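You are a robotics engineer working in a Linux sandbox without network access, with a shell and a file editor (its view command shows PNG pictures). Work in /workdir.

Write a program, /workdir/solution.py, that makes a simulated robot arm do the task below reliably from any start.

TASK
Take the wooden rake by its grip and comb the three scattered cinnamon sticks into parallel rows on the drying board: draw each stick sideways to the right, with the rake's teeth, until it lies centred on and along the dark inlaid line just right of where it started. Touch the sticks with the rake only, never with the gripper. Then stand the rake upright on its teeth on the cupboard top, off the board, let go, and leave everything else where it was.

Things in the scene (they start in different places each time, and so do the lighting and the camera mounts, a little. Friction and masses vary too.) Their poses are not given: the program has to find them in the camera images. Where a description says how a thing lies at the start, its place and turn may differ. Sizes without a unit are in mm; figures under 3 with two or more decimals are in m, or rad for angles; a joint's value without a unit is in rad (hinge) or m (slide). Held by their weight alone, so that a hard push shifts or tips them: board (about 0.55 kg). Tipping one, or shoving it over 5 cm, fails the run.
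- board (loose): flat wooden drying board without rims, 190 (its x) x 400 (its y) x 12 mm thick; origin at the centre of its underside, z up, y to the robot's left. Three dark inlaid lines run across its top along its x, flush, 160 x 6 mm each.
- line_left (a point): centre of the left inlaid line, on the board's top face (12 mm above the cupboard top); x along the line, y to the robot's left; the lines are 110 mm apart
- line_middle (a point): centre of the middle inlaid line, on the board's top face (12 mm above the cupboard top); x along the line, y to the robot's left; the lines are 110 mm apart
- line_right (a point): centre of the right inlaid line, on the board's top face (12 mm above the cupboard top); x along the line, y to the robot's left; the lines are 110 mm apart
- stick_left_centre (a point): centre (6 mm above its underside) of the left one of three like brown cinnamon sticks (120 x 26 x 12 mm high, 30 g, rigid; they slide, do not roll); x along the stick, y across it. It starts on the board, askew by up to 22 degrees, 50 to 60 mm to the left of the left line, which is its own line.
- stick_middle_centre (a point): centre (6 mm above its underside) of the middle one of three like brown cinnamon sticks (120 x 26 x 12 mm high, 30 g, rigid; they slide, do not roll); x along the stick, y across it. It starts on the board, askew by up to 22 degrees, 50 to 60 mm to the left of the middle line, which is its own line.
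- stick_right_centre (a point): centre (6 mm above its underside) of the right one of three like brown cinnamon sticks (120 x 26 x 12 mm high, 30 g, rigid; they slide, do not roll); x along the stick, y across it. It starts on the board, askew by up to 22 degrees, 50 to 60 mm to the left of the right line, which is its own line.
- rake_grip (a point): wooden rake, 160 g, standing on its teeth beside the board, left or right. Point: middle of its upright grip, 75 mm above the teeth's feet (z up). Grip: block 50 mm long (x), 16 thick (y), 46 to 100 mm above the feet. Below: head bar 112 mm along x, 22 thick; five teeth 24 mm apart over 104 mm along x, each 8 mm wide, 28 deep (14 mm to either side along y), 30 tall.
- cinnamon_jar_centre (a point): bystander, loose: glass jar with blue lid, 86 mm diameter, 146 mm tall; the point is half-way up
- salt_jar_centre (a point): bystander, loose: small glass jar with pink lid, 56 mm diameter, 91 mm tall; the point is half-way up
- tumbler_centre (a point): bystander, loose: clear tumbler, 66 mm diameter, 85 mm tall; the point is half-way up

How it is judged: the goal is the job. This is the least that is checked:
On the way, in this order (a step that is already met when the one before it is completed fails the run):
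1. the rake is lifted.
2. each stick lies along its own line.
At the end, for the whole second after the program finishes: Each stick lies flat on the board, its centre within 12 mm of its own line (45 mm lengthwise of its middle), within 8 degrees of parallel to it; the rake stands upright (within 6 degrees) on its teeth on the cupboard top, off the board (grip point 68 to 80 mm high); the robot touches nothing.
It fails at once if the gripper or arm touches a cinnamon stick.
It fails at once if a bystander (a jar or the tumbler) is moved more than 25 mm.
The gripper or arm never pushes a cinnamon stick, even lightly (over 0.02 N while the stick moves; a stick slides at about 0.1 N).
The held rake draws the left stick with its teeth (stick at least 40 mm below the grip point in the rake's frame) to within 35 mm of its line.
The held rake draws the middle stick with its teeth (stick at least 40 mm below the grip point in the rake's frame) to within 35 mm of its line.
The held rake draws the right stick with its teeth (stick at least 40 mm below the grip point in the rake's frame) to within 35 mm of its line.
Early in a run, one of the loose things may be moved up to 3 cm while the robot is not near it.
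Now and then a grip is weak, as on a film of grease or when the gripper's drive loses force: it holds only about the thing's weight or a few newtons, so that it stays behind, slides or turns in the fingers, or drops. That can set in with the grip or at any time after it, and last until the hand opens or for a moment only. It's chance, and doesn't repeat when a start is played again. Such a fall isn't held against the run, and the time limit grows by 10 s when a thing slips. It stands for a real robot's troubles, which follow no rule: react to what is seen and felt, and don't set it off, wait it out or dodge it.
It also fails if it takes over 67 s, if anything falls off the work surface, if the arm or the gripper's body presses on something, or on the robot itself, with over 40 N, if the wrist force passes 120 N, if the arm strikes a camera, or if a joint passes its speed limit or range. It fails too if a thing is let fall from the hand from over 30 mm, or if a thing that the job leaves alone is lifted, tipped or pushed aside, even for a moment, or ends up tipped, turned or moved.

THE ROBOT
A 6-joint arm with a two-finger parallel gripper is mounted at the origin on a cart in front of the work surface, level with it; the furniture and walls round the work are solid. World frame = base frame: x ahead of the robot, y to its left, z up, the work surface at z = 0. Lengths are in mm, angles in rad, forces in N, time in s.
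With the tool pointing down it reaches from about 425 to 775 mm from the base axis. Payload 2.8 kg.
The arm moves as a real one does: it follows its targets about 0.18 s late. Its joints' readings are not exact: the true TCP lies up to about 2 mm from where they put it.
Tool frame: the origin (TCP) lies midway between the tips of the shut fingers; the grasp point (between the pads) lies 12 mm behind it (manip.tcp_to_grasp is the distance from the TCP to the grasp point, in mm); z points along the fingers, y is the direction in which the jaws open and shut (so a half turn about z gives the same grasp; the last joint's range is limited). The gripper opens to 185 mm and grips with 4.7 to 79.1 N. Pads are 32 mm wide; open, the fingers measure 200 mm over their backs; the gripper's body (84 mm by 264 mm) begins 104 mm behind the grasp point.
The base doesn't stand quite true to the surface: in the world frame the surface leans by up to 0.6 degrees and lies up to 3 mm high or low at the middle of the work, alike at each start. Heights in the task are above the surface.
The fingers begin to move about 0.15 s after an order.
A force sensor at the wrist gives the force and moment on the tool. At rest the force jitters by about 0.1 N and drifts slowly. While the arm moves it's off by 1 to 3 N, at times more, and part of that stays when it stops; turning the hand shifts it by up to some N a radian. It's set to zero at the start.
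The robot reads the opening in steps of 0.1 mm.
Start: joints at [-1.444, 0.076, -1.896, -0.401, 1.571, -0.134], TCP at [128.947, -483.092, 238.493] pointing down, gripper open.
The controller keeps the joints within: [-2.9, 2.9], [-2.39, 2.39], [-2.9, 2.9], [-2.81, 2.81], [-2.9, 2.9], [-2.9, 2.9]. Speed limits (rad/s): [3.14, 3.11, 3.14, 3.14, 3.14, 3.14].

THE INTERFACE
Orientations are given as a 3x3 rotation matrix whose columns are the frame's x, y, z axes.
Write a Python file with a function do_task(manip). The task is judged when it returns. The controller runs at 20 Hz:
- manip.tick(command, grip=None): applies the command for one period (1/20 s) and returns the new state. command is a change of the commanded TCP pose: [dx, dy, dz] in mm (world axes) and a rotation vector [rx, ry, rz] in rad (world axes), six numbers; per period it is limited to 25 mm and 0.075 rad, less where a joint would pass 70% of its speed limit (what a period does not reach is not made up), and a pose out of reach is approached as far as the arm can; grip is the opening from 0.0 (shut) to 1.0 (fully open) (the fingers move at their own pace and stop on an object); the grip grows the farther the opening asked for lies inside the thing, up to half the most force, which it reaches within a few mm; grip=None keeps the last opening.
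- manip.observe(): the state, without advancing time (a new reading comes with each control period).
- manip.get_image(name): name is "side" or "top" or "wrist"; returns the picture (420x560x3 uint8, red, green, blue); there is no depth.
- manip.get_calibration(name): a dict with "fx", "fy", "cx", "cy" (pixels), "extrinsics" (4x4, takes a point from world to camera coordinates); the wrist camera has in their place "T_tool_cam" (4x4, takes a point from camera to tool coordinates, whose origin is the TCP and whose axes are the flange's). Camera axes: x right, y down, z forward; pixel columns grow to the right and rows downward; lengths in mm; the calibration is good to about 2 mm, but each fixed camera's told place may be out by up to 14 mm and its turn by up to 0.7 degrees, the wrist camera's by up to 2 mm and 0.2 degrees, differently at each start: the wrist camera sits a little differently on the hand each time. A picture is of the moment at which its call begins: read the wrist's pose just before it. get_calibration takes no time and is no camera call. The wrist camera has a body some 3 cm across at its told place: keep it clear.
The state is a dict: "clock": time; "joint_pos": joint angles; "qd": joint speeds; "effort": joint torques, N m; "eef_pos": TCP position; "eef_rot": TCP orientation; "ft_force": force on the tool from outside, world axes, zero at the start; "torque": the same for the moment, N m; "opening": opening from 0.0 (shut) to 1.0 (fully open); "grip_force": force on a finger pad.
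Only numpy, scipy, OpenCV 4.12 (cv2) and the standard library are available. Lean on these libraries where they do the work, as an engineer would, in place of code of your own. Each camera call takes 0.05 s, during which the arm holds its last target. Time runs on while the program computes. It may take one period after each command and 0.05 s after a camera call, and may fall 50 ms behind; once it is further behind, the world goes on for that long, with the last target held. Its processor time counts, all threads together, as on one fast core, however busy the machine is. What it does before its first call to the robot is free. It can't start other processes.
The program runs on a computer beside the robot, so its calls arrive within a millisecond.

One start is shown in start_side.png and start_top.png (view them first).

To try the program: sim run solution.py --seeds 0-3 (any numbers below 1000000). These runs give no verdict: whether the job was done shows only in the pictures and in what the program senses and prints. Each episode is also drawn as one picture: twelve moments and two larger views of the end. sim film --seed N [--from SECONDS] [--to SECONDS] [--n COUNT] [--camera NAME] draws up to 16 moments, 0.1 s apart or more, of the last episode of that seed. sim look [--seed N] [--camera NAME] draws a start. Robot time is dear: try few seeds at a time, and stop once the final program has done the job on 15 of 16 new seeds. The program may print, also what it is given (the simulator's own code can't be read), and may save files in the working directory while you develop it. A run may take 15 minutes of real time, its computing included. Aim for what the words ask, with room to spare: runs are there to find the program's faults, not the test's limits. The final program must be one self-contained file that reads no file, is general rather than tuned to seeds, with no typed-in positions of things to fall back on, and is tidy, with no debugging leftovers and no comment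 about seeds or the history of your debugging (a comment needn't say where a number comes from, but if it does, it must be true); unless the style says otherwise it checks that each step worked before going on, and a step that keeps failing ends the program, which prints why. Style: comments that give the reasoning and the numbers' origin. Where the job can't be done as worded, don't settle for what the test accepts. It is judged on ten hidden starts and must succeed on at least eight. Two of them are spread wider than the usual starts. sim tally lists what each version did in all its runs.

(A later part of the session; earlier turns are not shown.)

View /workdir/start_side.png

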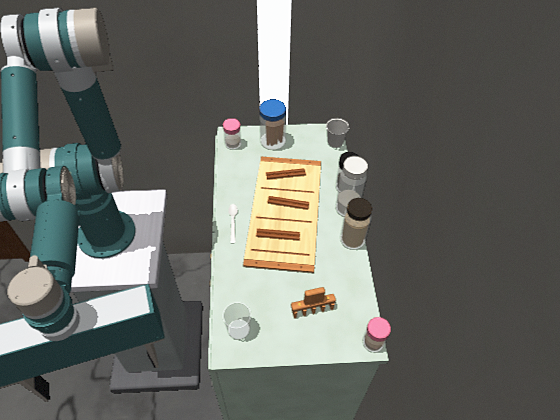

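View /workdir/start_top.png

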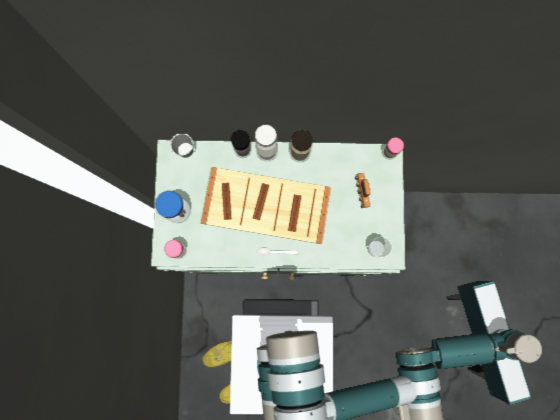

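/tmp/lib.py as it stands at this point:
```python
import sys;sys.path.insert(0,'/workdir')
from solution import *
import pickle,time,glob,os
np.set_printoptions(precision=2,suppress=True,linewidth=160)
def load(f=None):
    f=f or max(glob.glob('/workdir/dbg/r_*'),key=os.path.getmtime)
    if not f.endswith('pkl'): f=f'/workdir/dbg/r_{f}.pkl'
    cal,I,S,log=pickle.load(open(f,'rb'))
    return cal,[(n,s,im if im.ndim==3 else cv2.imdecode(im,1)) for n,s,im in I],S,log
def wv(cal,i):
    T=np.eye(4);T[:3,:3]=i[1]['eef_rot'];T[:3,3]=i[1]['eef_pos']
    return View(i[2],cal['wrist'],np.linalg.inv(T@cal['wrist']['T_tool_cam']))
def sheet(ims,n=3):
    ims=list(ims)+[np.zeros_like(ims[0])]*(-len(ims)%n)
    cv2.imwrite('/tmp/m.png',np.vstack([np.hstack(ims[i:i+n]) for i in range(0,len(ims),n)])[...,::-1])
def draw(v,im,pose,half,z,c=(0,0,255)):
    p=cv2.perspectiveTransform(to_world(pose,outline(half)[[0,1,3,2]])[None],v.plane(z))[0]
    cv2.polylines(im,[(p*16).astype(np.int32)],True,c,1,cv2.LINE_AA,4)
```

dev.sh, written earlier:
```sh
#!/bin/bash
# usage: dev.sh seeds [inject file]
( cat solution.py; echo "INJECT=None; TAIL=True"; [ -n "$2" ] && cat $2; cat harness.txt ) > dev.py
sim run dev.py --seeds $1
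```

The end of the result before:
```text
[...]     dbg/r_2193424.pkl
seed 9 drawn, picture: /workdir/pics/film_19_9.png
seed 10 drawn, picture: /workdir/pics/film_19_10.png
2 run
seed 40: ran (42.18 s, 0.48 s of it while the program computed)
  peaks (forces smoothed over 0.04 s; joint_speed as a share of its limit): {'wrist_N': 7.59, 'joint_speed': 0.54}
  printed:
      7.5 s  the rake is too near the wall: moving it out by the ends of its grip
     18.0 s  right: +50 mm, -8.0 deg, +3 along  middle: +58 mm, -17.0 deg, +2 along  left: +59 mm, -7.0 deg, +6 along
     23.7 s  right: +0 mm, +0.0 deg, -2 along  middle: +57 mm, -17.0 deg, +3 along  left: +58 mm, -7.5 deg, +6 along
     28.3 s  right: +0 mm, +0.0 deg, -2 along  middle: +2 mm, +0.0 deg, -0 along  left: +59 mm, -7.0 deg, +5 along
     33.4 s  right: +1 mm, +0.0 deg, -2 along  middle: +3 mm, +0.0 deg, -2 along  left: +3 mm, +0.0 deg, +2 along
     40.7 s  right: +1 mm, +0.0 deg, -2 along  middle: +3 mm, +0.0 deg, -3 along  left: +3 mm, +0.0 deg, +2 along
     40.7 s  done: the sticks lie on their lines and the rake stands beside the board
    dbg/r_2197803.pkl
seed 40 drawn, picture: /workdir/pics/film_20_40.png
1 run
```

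```bash
cd /tmp; cat > maps.py <<'E'
from lib import *
rows=[]
for f in sys.argv[1:]:
    cal,I,S,log=load(f)
    R=[l[3] for l in log if l[0]=='room']; fr,free=R[-1]
    im=np.dstack([R[0][1]*120+free*135,free*255,free*255]).astype(np.uint8)
    for s in S:
        if s['grip_force']>5:
            p=((s['eef_pos'][:2]-fr[:2]+(300,500))/2).astype(int); cv2.circle(im,tuple(map(int,p)),1,(0,0,255) if s['eef_pos'][2]<130 else (255,0,255),-1)
    im=im.transpose(1,0,2)[::-1,::-1][20:280].copy(); cv2.putText(im,f,(0,20),0,.6,(0,255,0),2)
    c=lambda i:cv2.resize(i[2][110:290,130:430],(433,260))
    k=[l[1] for l in log if l[0]=='find_rake'][-1]
    rows.append(np.hstack([c(I[0]),c(I[-1]),im,cv2.resize(I[k][2],(347,260))]))
sheet(rows,1)
E
python3 maps.py 2191540 2191921 2194987 2193424 2197803; python3 tl.py 2191921 .05 15.6 17.4
```

View /tmp/m.png

```text
15.63 [522.8 327.1  56.9]  0.00  38.0  0.0 [-0.3 -0.6 -0.3]
15.68 [522.8 327.1  56.8]  0.00  38.0  0.0 [-0.2 -0.7 -0.2]
15.73 [522.7 327.1  56.7]  0.00  33.9  0.0 [-0.1 -0.6 -0.2]
15.78 [522.7 327.   56.7]  0.00  26.3  0.0 [-0.1 -0.6 -0.1]
15.83 [522.7 327.   56.7]  0.00  17.6  0.0 [-0.  -0.6  0.1]
15.88 [522.7 327.1  56.6]  0.00  15.9 39.5 [ 0.1 -0.7  0.4]
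15.93 [522.6 327.1  56.6]  0.00  15.9 39.5 [-0.2 -0.9  0.5]
16.03 [522.6 327.2  56.6]  0.00  15.9 39.6 [ 0.3 -1.5  0.2]
16.13 [522.6 327.2  56.6]  0.00  16.0  8.7 [-0.2 -0.4  0.2]
16.18 [522.5 327.2  56.6]  0.00  16.0  8.5 [ 0.4 -0.3 -0.7]
16.23 [522.  326.9  56.7]  0.00  16.0  8.5 [-0.4 -0.3 -1.1]
16.28 [522.  326.9  56.8]  0.00  16.0  8.5 [-0.1 -0.3 -0. ]
16.33 [522.  327.   56.8]  0.00  16.0  8.5 [ 0.2 -0.7 -0.2]
16.38 [521.9 327.1  56.8]  0.00  16.0  8.5 [ 0.1 -0.7 -0. ]
16.43 [521.9 327.1  56.8]  0.00  16.0  8.5 [ 0.3 -0.9 -0.4]
16.48 [521.8 327.1  56.8]  0.00  16.0  8.5 [ 0.3 -0.9 -0.1]
16.53 [521.8 327.1  56.8]  0.00  16.0  8.5 [ 0.2 -0.9 -0.2]
16.58 [521.8 327.2  56.8]  0.00  16.0  8.5 [ 0.2 -0.9 -0.4]
16.63 [522.1 327.3  57. ]  0.00  20.1  0.0 [-0.3 -0.6  0.1]
16.68 [522.4 327.4  57.3]  0.00  27.6  0.0 [-0.  -0.6  0.2]
16.73 [522.5 327.5  57.4]  0.00  34.3  0.0 [-0.1 -0.5  0. ]
16.78 [522.6 327.5  57.4]  0.00  36.7  0.0 [-0.4 -0.6  0.3]
16.83 [522.7 327.6  57.4]  0.00  37.5  0.0 [-0.3 -0.7  0.2]
16.88 [522.6 327.6  57.1]  0.00  37.8  0.0 [-0.1 -0.6  0. ]
16.93 [522.6 327.6  56.9]  0.00  37.9  0.0 [-0.1 -0.7  0.4]
16.98 [522.6 327.5  56.8]  0.00  37.9  0.0 [ 0.1 -0.6  0.3]
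17.03 [522.6 327.5  56.8]  0.00  38.0  0.0 [-0.3 -0.6 -0. ]
17.08 [521.8 327.1  56.7]  0.00  38.0  0.0 [ 0.5 -0.3 -0.1]
17.13 [519.9 326.2  57.7]  0.00  38.0  0.0 [-0.2 -1.2 -1.5]
17.18 [518.8 325.7  61.6]  0.00  38.0  0.0 [ 0.6 -0.9 -2.2]
17.23 [519.  325.8  68.4]  0.00  38.0  0.0 [ 1.  -0.8 -0.4]
17.28 [519.6 326.1  76.8]  0.00  38.0  0.0 [ 0.3 -0.8  1.3]
17.33 [520.2 326.4  85.9]  0.00  38.0  0.0 [ 0.1 -1.   2.4]
17.38 [520.7 326.6  95. ]  0.00  38.0  0.0 [-0.3 -0.1  2.1]
```

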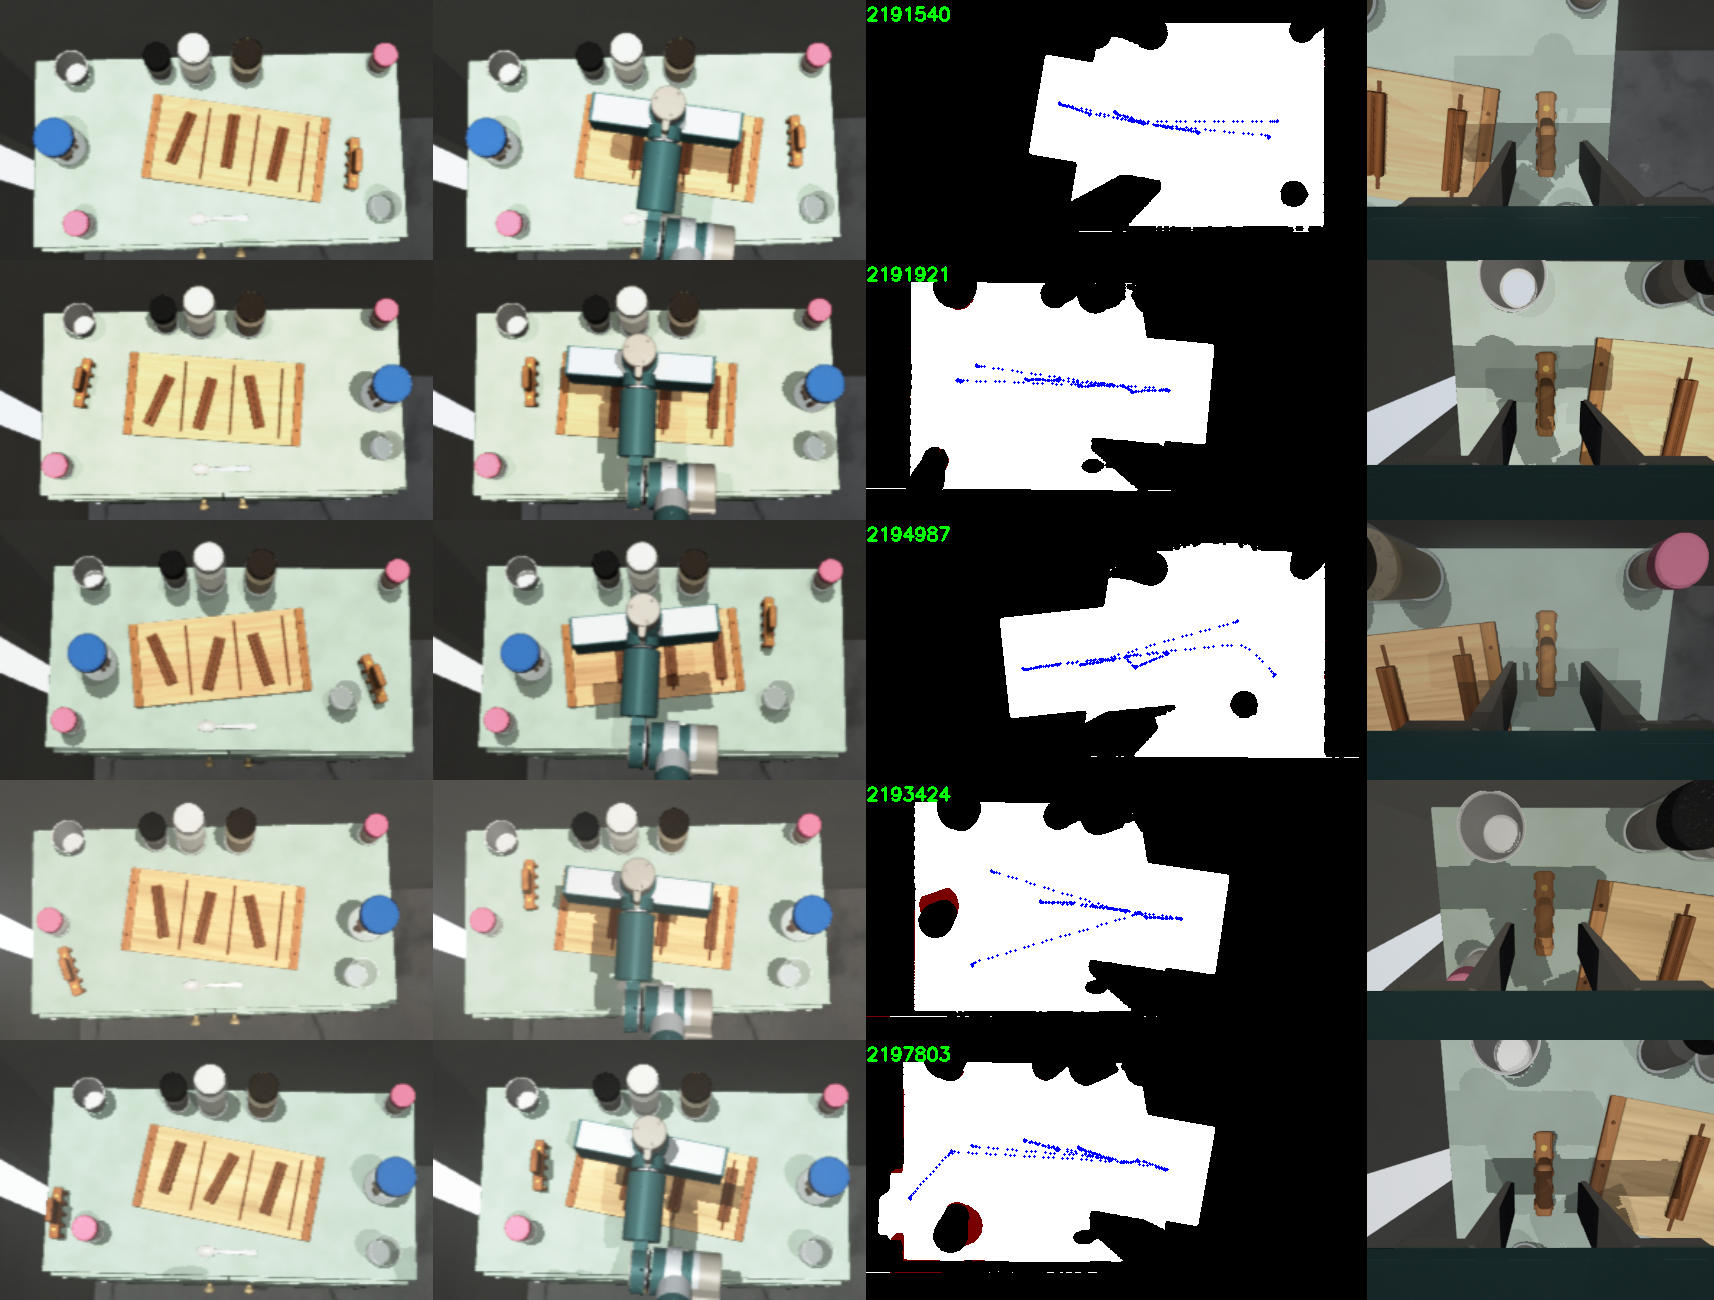

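```bash
cd /workdir; cat > inj.txt <<'E'
_q=open('dbg/queue').read().split('\n'); open('dbg/queue','w').write('\n'.join(_q[1:]))
_T0,_DUR=map(float,_q[0].split()); print('inject',_T0,_DUR)
def INJECT(s,g):
    t=s.S[-1]['clock']
    if s.inj is None and t>=_T0 and s.S[-1]['grip_force']>30: s.inj=s.S[-1]['opening']+0.4/185; s.t0=t
    if s.inj and (g*185>s.inj*185+2 or t>s.t0+_DUR): s.inj=0; s.t1=t
    return s.inj if s.inj else g
E
python3 - <<'E'
h=open('harness.txt').read()
h=h.replace("s.S.append(r); return r","s.S.append(r); return s.fake(r)\n    def observe(s): return s.fake(s.m.observe())\n    def fake(s,r): return dict(r,grip_force=39.5) if s.inj or (s.inj==0 and r['clock']<s.t1+.3) else r")
open('harness.txt','w').write(h)
E
(cd /tmp; python3 tl.py 2191540 .4 4 28 | cut -c1-45)
```

```text
 4.05 [ 482.  -287.5   89.1] -0.09  38.0  0.0
 4.45 [ 480.9 -286.6   56. ] -0.09  38.0  0.0
 4.85 [ 480.6 -286.7   55.1] -0.09  38.0  0.0
 5.30 [ 480.5 -286.6   54.9] -0.09  15.9 39.4
 5.70 [ 480.3 -286.5   82.2] -0.09  15.9 39.4
 6.10 [ 482.  -282.6   86.3] -0.09  15.9 39.4
 6.50 [ 488.6 -214.1   86.2] -0.11  15.9 39.4
 6.90 [ 496.  -138.6   86.2] -0.14  15.9 39.4
 7.30 [502.8 -68.4  86.2] -0.16  15.9 39.4 [ 
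 7.72 [502.9 -60.2  85.8] -0.17  15.9 39.4 [ 
 8.12 [500.1 -75.5  85.6] -0.21  15.9 39.4 [ 
 8.53 [501.2 -78.5  82.9] -0.21  15.9 39.4 [-
 8.93 [499.8 -78.1  70. ] -0.21  15.9 39.4 [ 
 9.32 [499.8 -78.1  69.4] -0.21  15.9 39.4 [ 
 9.72 [499.7 -78.   67.2] -0.21  15.9 39.4 [ 
10.12 [500.4 -78.3  65.9] -0.21  15.9 39.4 [-
10.53 [498.2 -77.6  66.4] -0.21  15.9 39.4 [ 
10.93 [498.  -81.3  67.9] -0.21  15.9 39.4 [ 
11.32 [ 495.1 -105.2   69. ] -0.19  15.9 39.4
11.72 [ 491.4 -130.9   70.4] -0.17  15.9 39.4
12.12 [ 488.4 -145.6   68.9] -0.17  15.9 39.4
12.53 [ 488.8 -141.8   79.7] -0.17  15.9 39.4
12.93 [ 490.7 -134.8   84.8] -0.17  15.9 39.4
13.32 [501.8 -73.5  85.4] -0.17  15.9 39.4 [-
13.78 [503.  -60.   85.1] -0.17  15.9 39.4 [ 
14.18 [512.4 -27.3  85.5] -0.18  15.9 39.4 [ 
14.57 [527.2  21.8  85.1] -0.19  15.9 39.4 [ 
14.97 [530.1  23.   80.7] -0.20  15.9 39.4 [ 
15.38 [528.4  23.4  69.2] -0.20  15.9 39.4 [ 
15.78 [522.4  11.3  66.8] -0.18  15.9 39.4 [ 
16.18 [514.8 -14.5  68.6] -0.17  15.9 39.4 [-
16.57 [507.3 -35.6  68.7] -0.17  15.9 39.4 [ 
16.98 [504.4 -33.8  71.9] -0.17  15.9 39.4 [-
17.38 [507.4 -30.9  84.4] -0.17  15.9 39.4 [ 
17.93 [510.6 -15.2  85.4] -0.17  15.9 39.4 [ 
18.33 [518.3  17.1  84.8] -0.22  15.9 39.4 [ 
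18.73 [535.7  89.6  84.7] -0.31  15.9 39.4 [ 
19.13 [545.6 132.   84.6] -0.36  15.9 39.4 [ 
19.53 [548.2 133.2  80.7] -0.36  15.9 39.4 [ 
19.93 [546.3 133.4  69.2] -0.36  15.9 39.4 [ 
20.33 [541.6 123.9  67.1] -0.30  15.9 39.4 [ 
20.73 [537.1 106.8  68.7] -0.23  15.9 39.4 [ 
21.13 [530.8  88.   68.8] -0.17  15.9 39.4 [ 
21.53 [525.2  71.4  68.8] -0.17  15.9 39.4 [ 
21.93 [525.5  75.   80.5] -0.17  15.9 39.4 [0
22.33 [526.4  72.9  85.6] -0.17  15.9 39.4 [ 
22.73 [515.1   9.1  85.1] -0.17  15.9 39.4 [-
23.23 [511.3  -9.6  84.7] -0.17  15.9 39.4 [ 
23.63 [509.8 -43.5  84.9] -0.15  15.9 39.4 [ 
24.03 [ 510.4 -118.3   86.4] -0.11  15.9 39.4
24.43 [ 510.1 -194.    86.4] -0.06  15.9 39.4
24.83 [ 509.9 -269.6   86.3] -0.02  15.9 39.4
25.23 [ 510.3 -300.1   85.1] -0.00  15.9 39.4
25.63 [ 512.6 -302.3   75.1] -0.00  15.9 39.4
26.03 [ 510.5 -301.1   57.1] -0.00  15.9 39.4
26.43 [ 510.6 -301.2   56.8] -0.00  15.9 39.4
26.83 [ 510.7 -301.3   55. ] -0.00  15.9 39.4
27.23 [ 510.6 -301.2   53.8] -0.00  34.3  0.0
27.63 [ 507.7 -299.    54.8] -0.00  38.0  0.0
```

```bash
cd /workdir; sed -i 's/^SKIM = 4 .*/SKIM = 5                         # teeth this far off the board: the arm sags up to 3 mm/' solution.py; printf '6.1 99\n6.7 99\n11.2 99\n18.3 99\n23.6 99\n' > dbg/queue; for i in 1 2 3 4 5; do ./dev.sh 4 inj.txt | cut -c1-170; done
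```

```text
seed 4: ran (27.03 s, 0.38 s of it while the program computed)
  peaks (forces smoothed over 0.04 s; joint_speed as a share of its limit): {'wrist_N': 36.65, 'joint_speed': 0.44}
  printed:
    inject 6.1 99.0
      6.6 s  the rake has moved in the fingers: putting the rake down
     16.3 s  right: +111 mm, +0.5 deg, +6 along  middle: +56 mm, -1.5 deg, +11 along  left: +53 mm, -14.5 deg, +3 along
     21.9 s  right: +85 mm, +0.0 deg, +0 along  middle: -25 mm, -0.5 deg, +0 along  left: +54 mm, -14.0 deg, +3 along
     23.3 s  the hand met something at [509. -54.  80.]: putting the rake down
    Stopped: no upright rake where it should be (overlap 0.58)
    dbg/r_2199339.pkl
seed 4 drawn, picture: /workdir/pics/film_21_4.png
1 run
seed 4: ran (40.99 s, 0.69 s of it while the program computed)
  peaks (forces smoothed over 0.04 s; joint_speed as a share of its limit): {'wrist_N': 6.94, 'joint_speed': 0.44}
  printed:
    inject 6.7 99.0
      7.1 s  the rake has moved in the fingers: putting the rake down
     17.0 s  right: +55 mm, -5.5 deg, -3 along  middle: +55 mm, -1.0 deg, +10 along  left: +54 mm, -14.5 deg, +2 along
     22.9 s  right: -0 mm, +0.0 deg, -1 along  middle: +55 mm, -1.5 deg, +11 along  left: +53 mm, -14.5 deg, +3 along
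     27.1 s  right: -0 mm, +0.0 deg, -1 along  middle: +1 mm, +0.0 deg, +6 along  left: +54 mm, -14.0 deg, +3 along
     32.4 s  right: +1 mm, +0.0 deg, -1 along  middle: +2 mm, +0.0 deg, +4 along  left: +2 mm, +0.0 deg, -2 along
     39.5 s  right: -0 mm, +0.0 deg, -1 along  middle: +1 mm, +0.0 deg, +3 along  left: +1 mm, +0.0 deg, -2 along
     39.5 s  done: the sticks lie on their lines and the rake stands beside the board
    dbg/r_2201022.pkl
seed 4 drawn, picture: /workdir/pics/film_22_4.png
1 run
seed 4: ran (41.42 s, 0.67 s of it while the program computed)
  peaks (forces smoothed over 0.04 s; joint_speed as a share of its limit): {'wrist_N': 6.96, 'joint_speed': 0.44}
  printed:
    inject 11.2 99.0
      7.6 s  right: +57 mm, -5.5 deg, -3 along  middle: +55 mm, -1.5 deg, +10 along  left: +54 mm, -14.5 deg, +2 along
     11.6 s  the rake has moved in the fingers: putting the rake down
     17.5 s  right: +31 mm, -0.5 deg, -2 along  middle: +55 mm, -1.0 deg, +11 along  left: +53 mm, -14.5 deg, +3 along
     23.3 s  right: +0 mm, +0.0 deg, -1 along  middle: +55 mm, -1.0 deg, +10 along  left: +53 mm, -14.5 deg, +3 along
     27.5 s  right: +0 mm, +0.0 deg, -1 along  middle: +0 mm, +0.5 deg, +7 along  left: +54 mm, -14.0 deg, +3 along
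     32.9 s  right: +0 mm, +0.0 deg, -1 along  middle: +1 mm, +0.0 deg, +5 along  left: +1 mm, +0.0 deg, -2 along
     39.9 s  right: +0 mm, +0.0 deg, -1 along  middle: +1 mm, +0.0 deg, +4 along  left: +1 mm, +0.0 deg, -1 along
     39.9 s  done: the sticks lie on their lines and the rake stands beside the board
    dbg/r_2202626.pkl
seed 4 drawn, picture: /workdir/pics/film_23_4.png
1 run
seed 4: ran (40.97 s, 0.67 s of it while the program computed)
  peaks (forces smoothed over 0.04 s; joint_speed as a share of its limit): {'wrist_N': 3.89, 'joint_speed': 0.44}
  printed:
    inject 18.3 99.0
      7.5 s  right: +57 mm, -5.5 deg, -2 along  middle: +55 mm, -1.5 deg, +10 along  left: +53 mm, -14.5 deg, +3 along
     13.7 s  right: +1 mm, +0.0 deg, -2 along  middle: +55 mm, -1.5 deg, +11 along  left: +53 mm, -14.5 deg, +3 along
     17.8 s  right: +0 mm, +0.0 deg, -2 along  middle: +1 mm, +0.0 deg, +6 along  left: +54 mm, -14.0 deg, +3 along
     18.7 s  the rake has moved in the fingers: putting the rake down
     25.5 s  right: +0 mm, +0.0 deg, -2 along  middle: +1 mm, +0.0 deg, +4 along  left: +62 mm, -7.0 deg, +3 along
     32.5 s  right: +0 mm, +0.0 deg, -2 along  middle: +1 mm, +0.0 deg, +4 along  left: +1 mm, +0.0 deg, +0 along
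     39.4 s  right: +0 mm, +0.0 deg, -2 along  middle: +1 mm, +0.0 deg, +3 along  left: +1 mm, +0.0 deg, +0 along
     39.4 s  done: the sticks lie on their lines and the rake stands beside the board
    dbg/r_2204567.pkl
seed 4 drawn, picture: /workdir/pics/film_24_4.png
1 run
seed 4: ran (47.49 s, 0.84 s of it while the program computed)
  peaks (forces smoothed over 0.04 s; joint_speed as a share of its limit): {'wrist_N': 19.66, 'joint_speed': 0.44}
  printed:
    inject 23.6 99.0
      7.6 s  right: +57 mm, -5.5 deg, -3 along  middle: +55 mm, -1.5 deg, +10 along  left: +54 mm, -14.5 deg, +2 along
     13.8 s  right: +0 mm, +0.0 deg, -2 along  middle: +55 mm, -1.5 deg, +10 along  left: +53 mm, -14.5 deg, +3 along
     17.9 s  right: +0 mm, +0.0 deg, -2 along  middle: +1 mm, -0.5 deg, +6 along  left: +54 mm, -14.0 deg, +3 along
     23.1 s  right: +1 mm, +0.0 deg, -2 along  middle: +1 mm, +0.0 deg, +5 along  left: +2 mm, +0.0 deg, -1 along
     24.0 s  the rake has moved in the fingers: putting the rake down
     34.1 s  right: +1 mm, +0.0 deg, -2 along  middle: +3 mm, +5.0 deg, +5 along  left: +2 mm, +0.0 deg, -2 along
     38.9 s  right: +1 mm, +0.0 deg, -2 along  middle: +0 mm, +0.0 deg, +6 along  left: +2 mm, +0.0 deg, -2 along
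     46.0 s  right: +1 mm, +0.0 deg, -2 along  middle: +0 mm, -0.5 deg, +3 along  left: +2 mm, +0.0 deg, -1 along
     46.0 s  done: the sticks lie on their lines and the rake stands beside the board
    dbg/r_2206522.pkl
seed 4 drawn, picture: /workdir/pics/film_25_4.png
1 run
```

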